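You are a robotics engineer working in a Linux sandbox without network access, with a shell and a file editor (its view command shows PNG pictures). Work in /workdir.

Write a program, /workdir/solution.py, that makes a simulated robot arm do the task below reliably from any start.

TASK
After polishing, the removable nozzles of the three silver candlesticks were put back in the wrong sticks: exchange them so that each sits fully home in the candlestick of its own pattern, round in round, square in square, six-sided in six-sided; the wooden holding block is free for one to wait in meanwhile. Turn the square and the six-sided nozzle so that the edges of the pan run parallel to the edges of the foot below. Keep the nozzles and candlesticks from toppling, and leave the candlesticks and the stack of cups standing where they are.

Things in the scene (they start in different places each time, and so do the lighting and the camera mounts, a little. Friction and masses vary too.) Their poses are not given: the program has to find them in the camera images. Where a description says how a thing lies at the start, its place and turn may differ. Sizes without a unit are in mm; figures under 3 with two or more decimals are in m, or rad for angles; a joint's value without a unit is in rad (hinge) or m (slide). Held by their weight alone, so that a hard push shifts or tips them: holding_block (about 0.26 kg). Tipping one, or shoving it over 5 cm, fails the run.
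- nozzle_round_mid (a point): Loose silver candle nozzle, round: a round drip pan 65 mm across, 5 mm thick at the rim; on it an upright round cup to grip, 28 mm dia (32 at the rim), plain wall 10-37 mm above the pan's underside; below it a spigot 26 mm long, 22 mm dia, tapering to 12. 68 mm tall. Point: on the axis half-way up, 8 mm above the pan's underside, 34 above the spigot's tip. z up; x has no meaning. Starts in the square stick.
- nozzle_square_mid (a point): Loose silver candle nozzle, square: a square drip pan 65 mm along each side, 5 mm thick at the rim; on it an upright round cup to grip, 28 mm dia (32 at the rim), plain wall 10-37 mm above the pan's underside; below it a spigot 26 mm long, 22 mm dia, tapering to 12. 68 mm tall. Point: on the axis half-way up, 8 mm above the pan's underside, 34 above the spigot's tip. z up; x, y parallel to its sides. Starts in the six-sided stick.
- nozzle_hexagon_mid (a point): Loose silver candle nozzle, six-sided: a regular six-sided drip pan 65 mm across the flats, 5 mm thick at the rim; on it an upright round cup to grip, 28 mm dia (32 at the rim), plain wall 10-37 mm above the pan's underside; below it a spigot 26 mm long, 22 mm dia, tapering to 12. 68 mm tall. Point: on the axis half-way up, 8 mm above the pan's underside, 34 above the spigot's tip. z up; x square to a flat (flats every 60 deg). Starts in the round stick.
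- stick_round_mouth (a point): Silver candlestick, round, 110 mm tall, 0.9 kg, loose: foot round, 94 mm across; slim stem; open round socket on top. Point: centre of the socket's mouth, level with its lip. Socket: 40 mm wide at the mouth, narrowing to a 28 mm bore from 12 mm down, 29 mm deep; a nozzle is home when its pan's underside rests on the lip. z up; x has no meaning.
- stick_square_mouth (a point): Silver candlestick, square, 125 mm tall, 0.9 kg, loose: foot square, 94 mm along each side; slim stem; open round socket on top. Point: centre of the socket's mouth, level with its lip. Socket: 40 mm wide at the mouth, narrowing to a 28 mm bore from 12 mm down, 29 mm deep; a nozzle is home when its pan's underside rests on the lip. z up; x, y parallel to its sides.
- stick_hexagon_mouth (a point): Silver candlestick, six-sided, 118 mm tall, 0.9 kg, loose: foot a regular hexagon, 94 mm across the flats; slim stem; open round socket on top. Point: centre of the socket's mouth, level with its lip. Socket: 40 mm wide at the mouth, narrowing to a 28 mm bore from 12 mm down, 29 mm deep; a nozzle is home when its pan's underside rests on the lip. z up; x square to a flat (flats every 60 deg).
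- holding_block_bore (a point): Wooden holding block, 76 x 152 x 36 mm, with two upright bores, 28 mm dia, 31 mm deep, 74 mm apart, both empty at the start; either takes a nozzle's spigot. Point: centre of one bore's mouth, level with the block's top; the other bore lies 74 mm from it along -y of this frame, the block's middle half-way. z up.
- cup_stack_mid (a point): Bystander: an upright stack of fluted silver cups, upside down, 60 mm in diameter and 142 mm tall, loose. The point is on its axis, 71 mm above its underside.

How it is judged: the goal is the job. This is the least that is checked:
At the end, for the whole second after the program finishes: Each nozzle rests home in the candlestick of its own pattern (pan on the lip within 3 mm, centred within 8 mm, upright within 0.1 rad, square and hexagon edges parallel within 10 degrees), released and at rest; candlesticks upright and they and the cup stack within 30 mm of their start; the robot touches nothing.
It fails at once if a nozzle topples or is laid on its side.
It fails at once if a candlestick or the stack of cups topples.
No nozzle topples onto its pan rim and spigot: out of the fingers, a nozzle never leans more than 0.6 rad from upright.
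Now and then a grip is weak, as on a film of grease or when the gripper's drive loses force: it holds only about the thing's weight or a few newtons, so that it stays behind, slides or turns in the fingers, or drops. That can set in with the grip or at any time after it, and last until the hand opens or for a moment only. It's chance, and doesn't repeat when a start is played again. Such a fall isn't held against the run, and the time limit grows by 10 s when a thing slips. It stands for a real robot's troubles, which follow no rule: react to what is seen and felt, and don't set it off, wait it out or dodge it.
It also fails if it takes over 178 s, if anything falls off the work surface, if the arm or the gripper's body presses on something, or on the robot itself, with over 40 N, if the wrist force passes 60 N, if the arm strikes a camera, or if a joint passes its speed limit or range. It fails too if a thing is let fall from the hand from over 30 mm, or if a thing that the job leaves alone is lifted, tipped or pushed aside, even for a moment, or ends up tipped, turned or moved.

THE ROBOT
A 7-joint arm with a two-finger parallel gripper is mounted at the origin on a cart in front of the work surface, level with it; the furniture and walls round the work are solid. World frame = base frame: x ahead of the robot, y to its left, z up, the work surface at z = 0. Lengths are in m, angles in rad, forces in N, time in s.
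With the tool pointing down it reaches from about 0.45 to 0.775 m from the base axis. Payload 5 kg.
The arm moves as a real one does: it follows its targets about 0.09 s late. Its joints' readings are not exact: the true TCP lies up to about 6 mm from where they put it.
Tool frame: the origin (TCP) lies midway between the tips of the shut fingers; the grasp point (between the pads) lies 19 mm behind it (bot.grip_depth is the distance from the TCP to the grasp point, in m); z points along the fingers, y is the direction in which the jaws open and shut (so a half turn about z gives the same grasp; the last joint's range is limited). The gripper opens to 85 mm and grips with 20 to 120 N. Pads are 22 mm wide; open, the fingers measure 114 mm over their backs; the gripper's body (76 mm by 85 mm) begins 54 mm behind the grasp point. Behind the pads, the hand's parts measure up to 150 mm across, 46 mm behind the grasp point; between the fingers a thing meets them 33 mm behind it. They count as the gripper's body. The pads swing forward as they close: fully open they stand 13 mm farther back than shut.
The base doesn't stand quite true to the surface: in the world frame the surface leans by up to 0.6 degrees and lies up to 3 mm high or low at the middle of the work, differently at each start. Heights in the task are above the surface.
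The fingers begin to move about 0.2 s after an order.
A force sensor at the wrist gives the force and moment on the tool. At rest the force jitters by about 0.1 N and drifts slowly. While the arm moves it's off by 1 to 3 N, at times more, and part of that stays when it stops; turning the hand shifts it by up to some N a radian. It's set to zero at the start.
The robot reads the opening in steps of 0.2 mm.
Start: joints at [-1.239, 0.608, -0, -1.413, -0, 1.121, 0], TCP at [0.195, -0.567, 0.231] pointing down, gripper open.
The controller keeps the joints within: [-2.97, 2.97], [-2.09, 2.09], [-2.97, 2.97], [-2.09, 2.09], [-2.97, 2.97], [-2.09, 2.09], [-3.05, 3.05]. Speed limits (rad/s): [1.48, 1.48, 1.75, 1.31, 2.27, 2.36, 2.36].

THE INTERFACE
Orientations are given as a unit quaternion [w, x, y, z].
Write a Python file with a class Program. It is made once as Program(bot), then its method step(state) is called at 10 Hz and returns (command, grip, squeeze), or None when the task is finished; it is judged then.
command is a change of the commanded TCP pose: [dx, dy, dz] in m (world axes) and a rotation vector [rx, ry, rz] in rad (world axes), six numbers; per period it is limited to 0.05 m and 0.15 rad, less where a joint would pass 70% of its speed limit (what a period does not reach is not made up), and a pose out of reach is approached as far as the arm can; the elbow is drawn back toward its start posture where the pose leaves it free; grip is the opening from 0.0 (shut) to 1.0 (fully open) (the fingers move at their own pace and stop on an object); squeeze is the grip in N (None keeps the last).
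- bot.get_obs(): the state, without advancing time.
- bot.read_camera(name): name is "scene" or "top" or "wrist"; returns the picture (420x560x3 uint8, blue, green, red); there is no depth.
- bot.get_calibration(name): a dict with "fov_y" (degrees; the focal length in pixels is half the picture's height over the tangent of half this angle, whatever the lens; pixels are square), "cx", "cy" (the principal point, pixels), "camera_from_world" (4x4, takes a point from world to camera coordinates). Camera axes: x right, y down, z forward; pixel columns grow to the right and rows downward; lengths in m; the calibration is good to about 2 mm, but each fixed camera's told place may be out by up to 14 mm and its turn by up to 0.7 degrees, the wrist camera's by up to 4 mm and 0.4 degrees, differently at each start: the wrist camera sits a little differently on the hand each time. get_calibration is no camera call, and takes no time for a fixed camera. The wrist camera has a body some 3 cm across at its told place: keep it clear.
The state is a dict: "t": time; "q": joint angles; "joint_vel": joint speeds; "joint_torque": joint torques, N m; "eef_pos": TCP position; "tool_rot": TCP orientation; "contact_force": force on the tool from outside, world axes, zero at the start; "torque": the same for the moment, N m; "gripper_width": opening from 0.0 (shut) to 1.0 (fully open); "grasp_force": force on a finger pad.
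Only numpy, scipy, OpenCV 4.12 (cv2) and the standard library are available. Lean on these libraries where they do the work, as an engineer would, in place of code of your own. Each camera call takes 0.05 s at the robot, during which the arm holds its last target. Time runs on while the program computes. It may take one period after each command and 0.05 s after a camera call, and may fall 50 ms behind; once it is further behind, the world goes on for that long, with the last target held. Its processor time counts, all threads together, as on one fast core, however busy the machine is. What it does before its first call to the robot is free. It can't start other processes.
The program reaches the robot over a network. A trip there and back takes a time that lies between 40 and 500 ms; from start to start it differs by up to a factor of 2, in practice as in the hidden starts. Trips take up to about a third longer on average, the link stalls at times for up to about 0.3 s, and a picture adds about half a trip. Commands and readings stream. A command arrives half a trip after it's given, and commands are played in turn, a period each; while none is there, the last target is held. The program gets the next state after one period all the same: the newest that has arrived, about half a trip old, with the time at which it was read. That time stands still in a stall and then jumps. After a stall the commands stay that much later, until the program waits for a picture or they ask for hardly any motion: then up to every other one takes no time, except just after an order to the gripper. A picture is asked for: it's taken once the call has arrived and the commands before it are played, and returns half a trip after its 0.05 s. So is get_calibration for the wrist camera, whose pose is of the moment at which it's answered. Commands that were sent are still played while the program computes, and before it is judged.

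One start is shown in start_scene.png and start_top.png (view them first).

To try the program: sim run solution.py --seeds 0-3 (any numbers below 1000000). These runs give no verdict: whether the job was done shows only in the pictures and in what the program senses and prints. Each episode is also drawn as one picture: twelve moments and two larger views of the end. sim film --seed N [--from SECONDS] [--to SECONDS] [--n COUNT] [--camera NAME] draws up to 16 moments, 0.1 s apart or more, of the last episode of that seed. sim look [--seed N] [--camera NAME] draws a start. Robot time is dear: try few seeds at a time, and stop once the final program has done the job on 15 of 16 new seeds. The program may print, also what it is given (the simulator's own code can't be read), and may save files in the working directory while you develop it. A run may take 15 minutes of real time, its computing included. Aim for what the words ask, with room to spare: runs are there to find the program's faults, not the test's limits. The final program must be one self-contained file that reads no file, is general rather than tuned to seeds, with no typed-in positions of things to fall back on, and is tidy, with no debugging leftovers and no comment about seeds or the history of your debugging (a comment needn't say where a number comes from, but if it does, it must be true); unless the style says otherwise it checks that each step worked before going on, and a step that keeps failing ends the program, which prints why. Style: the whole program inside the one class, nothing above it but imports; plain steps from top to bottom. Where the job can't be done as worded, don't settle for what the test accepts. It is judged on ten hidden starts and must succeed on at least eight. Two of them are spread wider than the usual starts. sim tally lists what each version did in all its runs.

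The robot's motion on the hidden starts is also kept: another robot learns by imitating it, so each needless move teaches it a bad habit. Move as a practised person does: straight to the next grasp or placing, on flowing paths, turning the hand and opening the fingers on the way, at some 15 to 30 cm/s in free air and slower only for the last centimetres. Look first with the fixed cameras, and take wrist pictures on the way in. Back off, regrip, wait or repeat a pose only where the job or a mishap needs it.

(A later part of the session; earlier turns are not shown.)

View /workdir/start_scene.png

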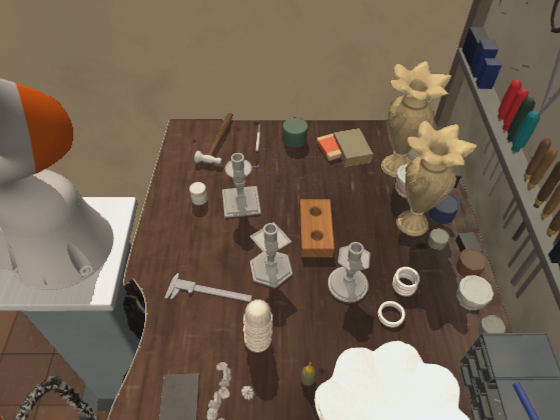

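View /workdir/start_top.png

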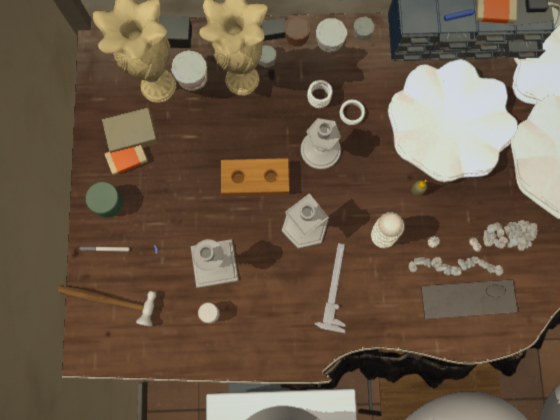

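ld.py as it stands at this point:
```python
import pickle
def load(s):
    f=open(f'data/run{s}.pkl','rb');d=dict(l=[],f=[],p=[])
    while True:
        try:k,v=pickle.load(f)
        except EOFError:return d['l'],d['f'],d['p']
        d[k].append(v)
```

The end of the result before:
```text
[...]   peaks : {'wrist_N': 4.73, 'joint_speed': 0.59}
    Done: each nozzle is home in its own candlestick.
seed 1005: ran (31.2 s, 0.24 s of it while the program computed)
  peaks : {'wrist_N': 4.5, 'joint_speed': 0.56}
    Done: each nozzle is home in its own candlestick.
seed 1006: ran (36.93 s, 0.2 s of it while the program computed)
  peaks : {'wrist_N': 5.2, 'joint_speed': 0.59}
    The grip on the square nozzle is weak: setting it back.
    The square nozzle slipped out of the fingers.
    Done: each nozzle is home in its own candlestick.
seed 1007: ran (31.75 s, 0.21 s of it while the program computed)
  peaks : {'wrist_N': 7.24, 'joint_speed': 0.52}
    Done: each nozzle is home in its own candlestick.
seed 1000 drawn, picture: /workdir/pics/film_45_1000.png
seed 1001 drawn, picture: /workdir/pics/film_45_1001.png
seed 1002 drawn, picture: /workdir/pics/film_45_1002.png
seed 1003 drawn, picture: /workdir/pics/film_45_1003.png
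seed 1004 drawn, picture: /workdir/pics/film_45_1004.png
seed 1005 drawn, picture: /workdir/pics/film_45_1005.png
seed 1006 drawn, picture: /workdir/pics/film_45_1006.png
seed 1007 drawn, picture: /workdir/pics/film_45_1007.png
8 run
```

```bash
cd /workdir; sim run solution.py --seeds 1008-1015 | grep -v printed | sed 's/(forces.*limit)//' | tee f2.txt | grep -v drawn; python3 - <<'E'
import cv2,numpy as np
fs=[l.split()[-1] for f in('f1.txt','f2.txt') for l in open(f) if 'drawn' in l]
o=[]
for f in fs:
    im=cv2.imread(f);a=np.hstack([cv2.resize(im[735:1035,150:450],(330,330)),cv2.resize(im[760:1020,740:1060],(406,330),interpolation=cv2.INTER_CUBIC)]);cv2.putText(a,f[-8:-4],(5,22),0,.8,(0,255,255),2);o.append(a)
for k in(0,1):cv2.imwrite(f'm{k+1}.png',np.vstack([np.hstack(o[8*k+i:8*k+i+2]) for i in range(0,8,2)]))
E
```

View /workdir/m1.png

View /workdir/m2.png

```text
seed 1008: ran (31.83 s, 0.21 s of it while the program computed)
  peaks : {'wrist_N': 5.72, 'joint_speed': 0.61}
    Done: each nozzle is home in its own candlestick.
seed 1009: ran (34.34 s, 0.22 s of it while the program computed)
  peaks : {'wrist_N': 42.08, 'joint_speed': 0.61}
    Done: each nozzle is home in its own candlestick.
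seed 1010: ran (31.98 s, 0.14 s of it while the program computed)
  peaks : {'wrist_N': 5.11, 'joint_speed': 0.6}
    Done: each nozzle is home in its own candlestick.
seed 1011: ran (30.97 s, 0.15 s of it while the program computed)
  peaks : {'wrist_N': 8.61, 'joint_speed': 0.61}
    Done: each nozzle is home in its own candlestick.
seed 1012: ran (31.7 s, 0.17 s of it while the program computed)
  peaks : {'wrist_N': 4.3, 'joint_speed': 0.59}
    Done: each nozzle is home in its own candlestick.
seed 1013: ran (34.34 s, 0.12 s of it while the program computed)
  peaks : {'wrist_N': 4.8, 'joint_speed': 0.6}
    Done: each nozzle is home in its own candlestick.
seed 1014: ran (31.38 s, 0.19 s of it while the program computed)
  peaks : {'wrist_N': 4.47, 'joint_speed': 0.59}
    Done: each nozzle is home in its own candlestick.
seed 1015: ran (31.72 s, 0.21 s of it while the program computed)
  peaks : {'wrist_N': 4.89, 'joint_speed': 0.6}
    Done: each nozzle is home in its own candlestick.
8 run
```

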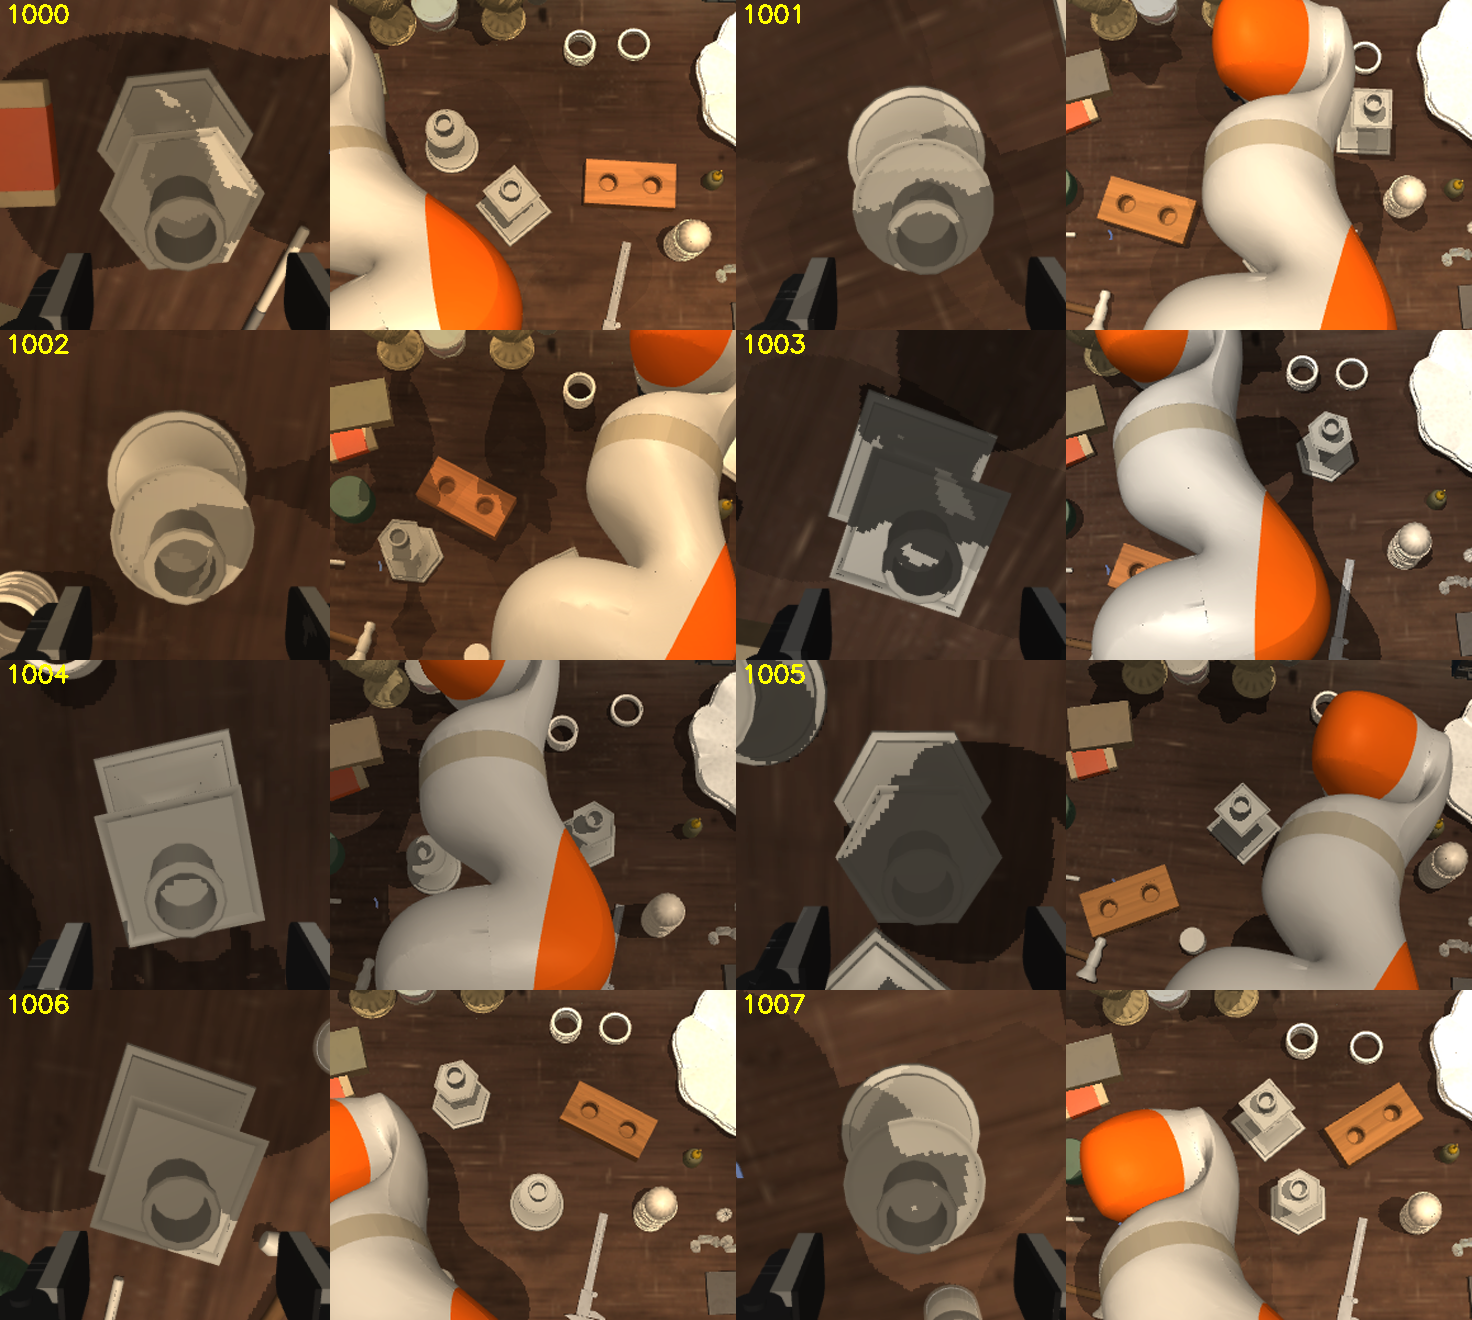

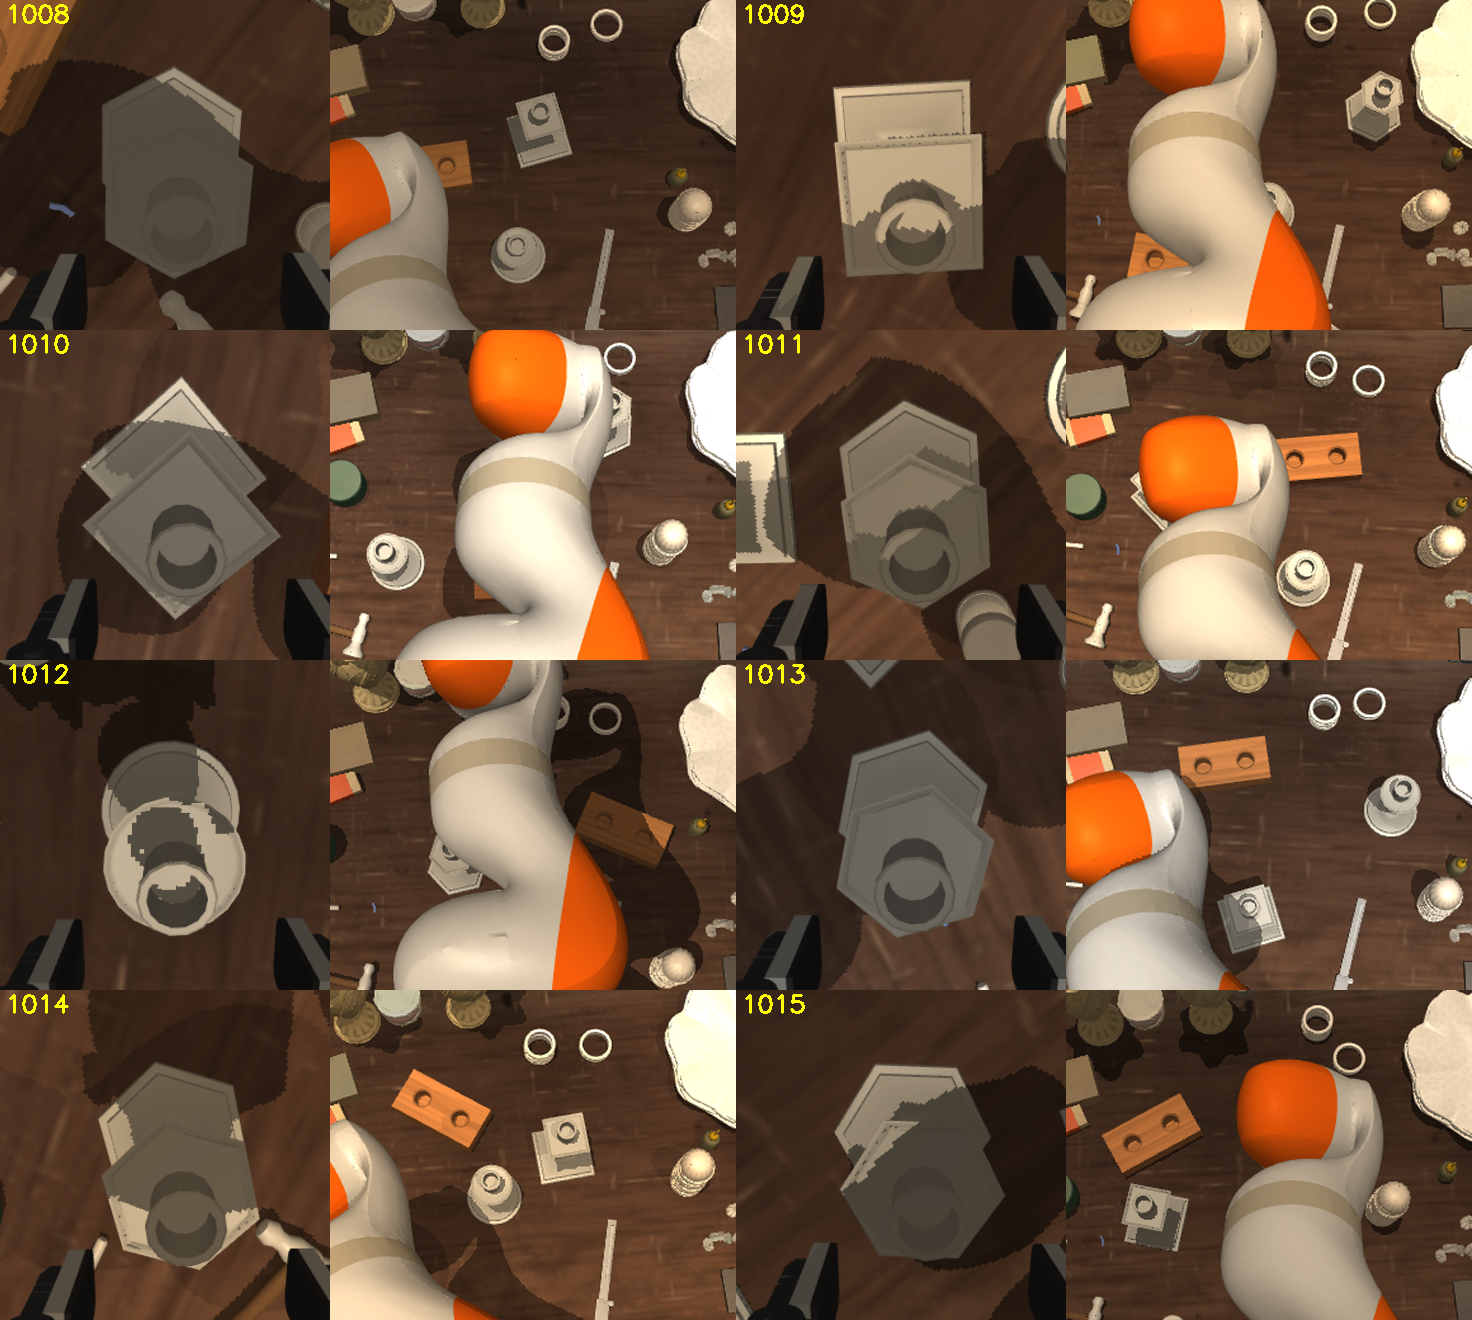

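```bash
cd /workdir; sim tally | tail -30; grep -n -i "seed\|debug\|open(\|#PRESS" solution.py; rm -f dev2.py press.py tmpsol.py
```

```text
version 1, probe.py: 2 runs, on seeds 0-1; peak wrist force 0 N, highest fall 0 mm, largest shift of a thing to be left alone 0 mm
version 2, probe.py: 1 runs, on seeds 0; peak wrist force 2 N, highest fall 0 mm, largest shift of a thing to be left alone 0 mm
version 3, probe.py: 1 runs, on seeds 0; peak wrist force 4 N, highest fall 0 mm, largest shift of a thing to be left alone 0 mm
version 4, dev.py: 1 runs, on seeds 0; peak wrist force 36 N, highest fall 0 mm, largest shift of a thing to be left alone 0 mm
version 5, dev.py: 6 runs, on seeds 1-6; peak wrist force 60 N, highest fall 0 mm, largest shift of a thing to be left alone 0 mm
version 6, press.py: 1 runs, on seeds 7; peak wrist force 39 N, highest fall 0 mm, largest shift of a thing to be left alone 0 mm
version 7, dev.py: 10 runs, on seeds 36-45; peak wrist force 74 N, highest fall 0 mm, largest shift of a thing to be left alone 9 mm
version 8, dev.py: 6 runs, on seeds 2,39,77,92,100-101; peak wrist force 24 N, highest fall 0 mm, largest shift of a thing to be left alone 0 mm
version 9, dev.py: 8 runs, on seeds 200-207; peak wrist force 24 N, highest fall 0 mm, largest shift of a thing to be left alone 0 mm
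version 10, dev2.py: 1 runs, on seeds 39; peak wrist force 13 N, highest fall 1 mm, largest shift of a thing to be left alone 0 mm
version 11, solution.py as it stands: 16 runs, on seeds 1000-1015; peak wrist force 42 N, highest fall 0 mm, largest shift of a thing to be left alone 0 mm
```

```bash
cd /workdir; python3 - <<'E'
from ld import load
import numpy as np,subprocess,cv2
np.set_printoptions(precision=1,suppress=True)
o=[]
for s in (36,37,38,40,41,42,43,44,45):
    l,fits,p=load(s);H={}
    for i,h,n,g,sp,held,f,ok in fits:H.setdefault(h,[]).append(f['x'][:2]*1e3)
    print(s,{h:round(float(np.ptp(np.array(v),axis=0).max()),1) for h,v in H.items()},'min q4 %.3f'%min(a[0]['q'][3] for a in l),'max lateral F %.1f'%max(np.hypot(*a[0]['contact_force'][:2]) for a in l))
    f=subprocess.run(f'sim film --seed {s} --from 0 --to {l[-1][0]["t"]} --n 2 --camera top',shell=True,capture_output=True,text=True).stdout.split()[-1]
    im=cv2.imread(f);a,b=im[:,:600],im[:,600:];d=np.clip(cv2.absdiff(a,b).astype(int)*2,0,255).astype('u1');cv2.putText(d,str(s),(5,50),0,1,(0,255,255),2);o.append(d)
cv2.imwrite('m1.png',np.vstack([np.hstack(o[i:i+3]) for i in (0,3,6)]))
E
```

View /workdir/m1.png

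View /workdir/pics/part_6_39.png

```text
36 {'square': 0.7, 'block': 0.3, 'hexagon': 0.7, 'round': 0.5} min q4 -1.999 max lateral F 3.6
37 {'hexagon': 0.5, 'block': 0.5, 'round': 0.9, 'square': 0.7} min q4 -2.055 max lateral F 8.0
38 {'hexagon': 0.2, 'block': 0.6, 'round': 0.2, 'square': 0.7} min q4 -2.090 max lateral F 3.0
40 {'round': 0.4, 'block': 0.2, 'square': 0.4, 'hexagon': 0.4} min q4 -1.594 max lateral F 3.4
41 {'hexagon': 0.7, 'block': 0.3, 'round': 0.5, 'square': 0.6} min q4 -2.010 max lateral F 3.8
42 {'hexagon': 0.4, 'block': 0.3, 'round': 0.6, 'square': 0.6} min q4 -1.953 max lateral F 2.8
43 {'round': 1.0, 'block': 0.3, 'square': 0.5, 'hexagon': 0.6} min q4 -2.040 max lateral F 3.3
44 {'square': 0.4, 'block': 5.5, 'hexagon': 1.1, 'round': 1.0} min q4 -2.094 max lateral F 3.9
45 {'hexagon': 0.7, 'block': 0.5, 'round': 0.8, 'square': 0.5} min q4 -1.889 max lateral F 4.1
```

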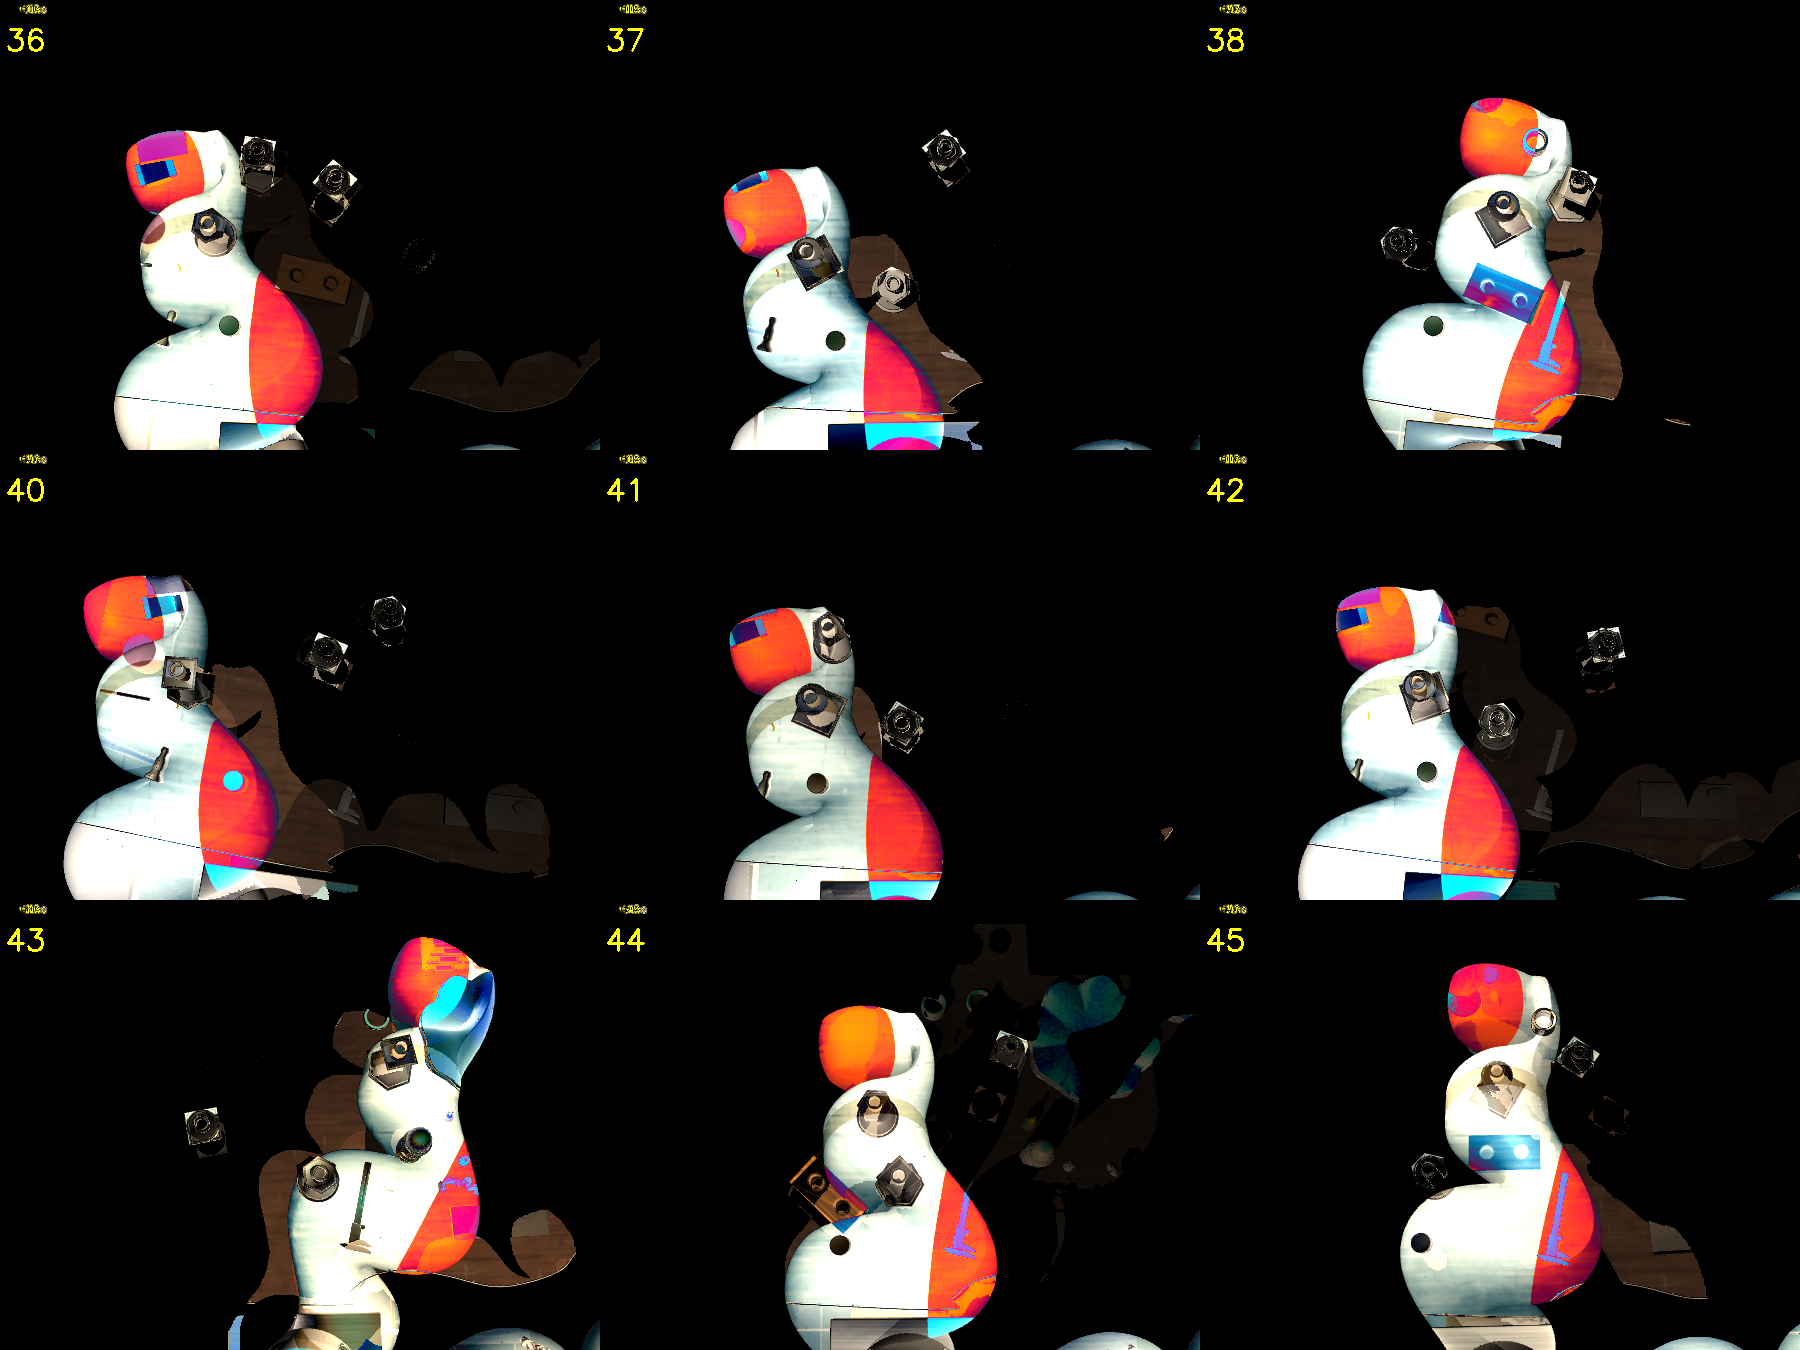

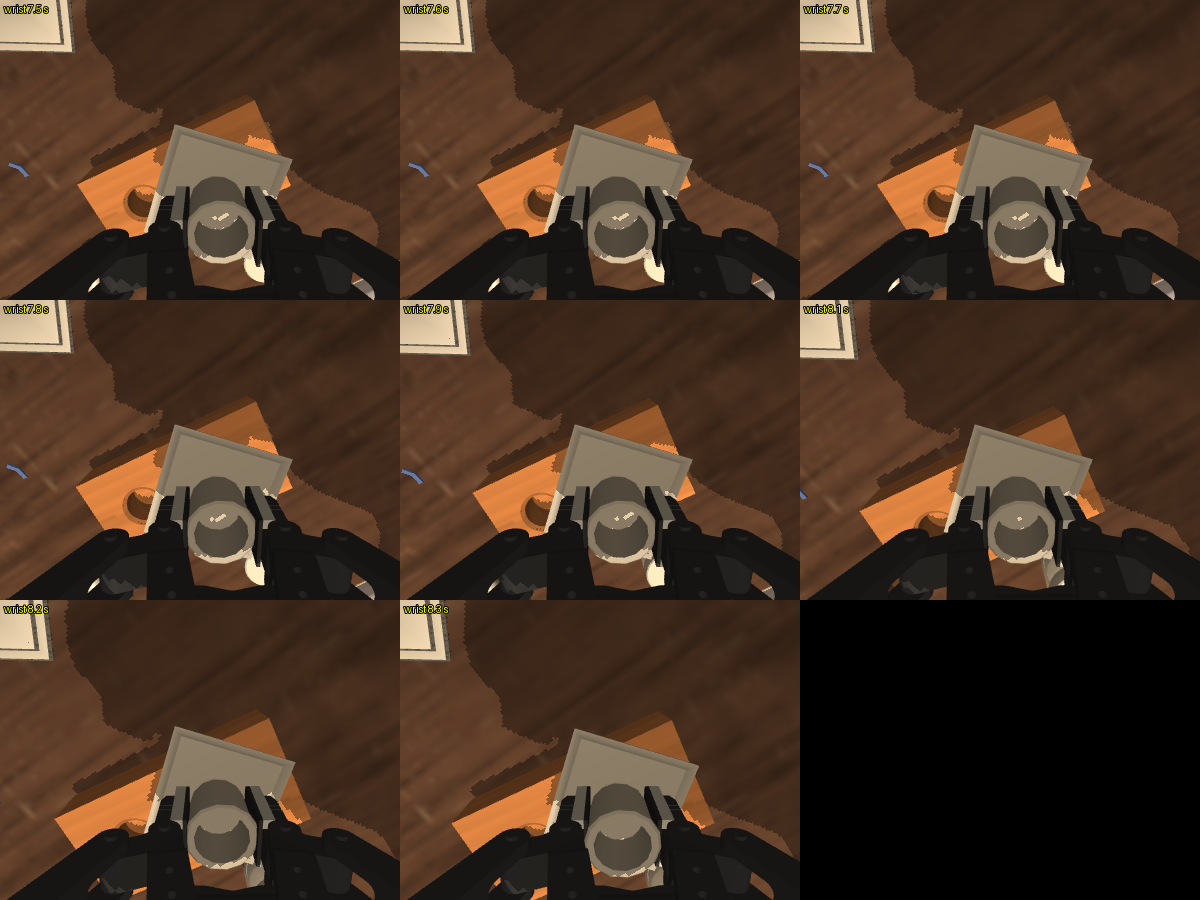

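```bash
cd /workdir; sim run solution.py --seeds 44 | sed 's/(forces.*limit)//'; sim tally | tail -1
```

```text
seed 44: ran (32.52 s, 0.19 s of it while the program computed)
  peaks : {'wrist_N': 5.47, 'joint_speed': 0.6}
  printed:
    Done: each nozzle is home in its own candlestick.
seed 44 drawn, picture: /workdir/pics/film_54_44.png
1 run
version 11, solution.py as it stands: 17 runs, on seeds 44,1000-1015; peak wrist force 42 N, highest fall 0 mm, largest shift of a thing to be left alone 0 mm
```

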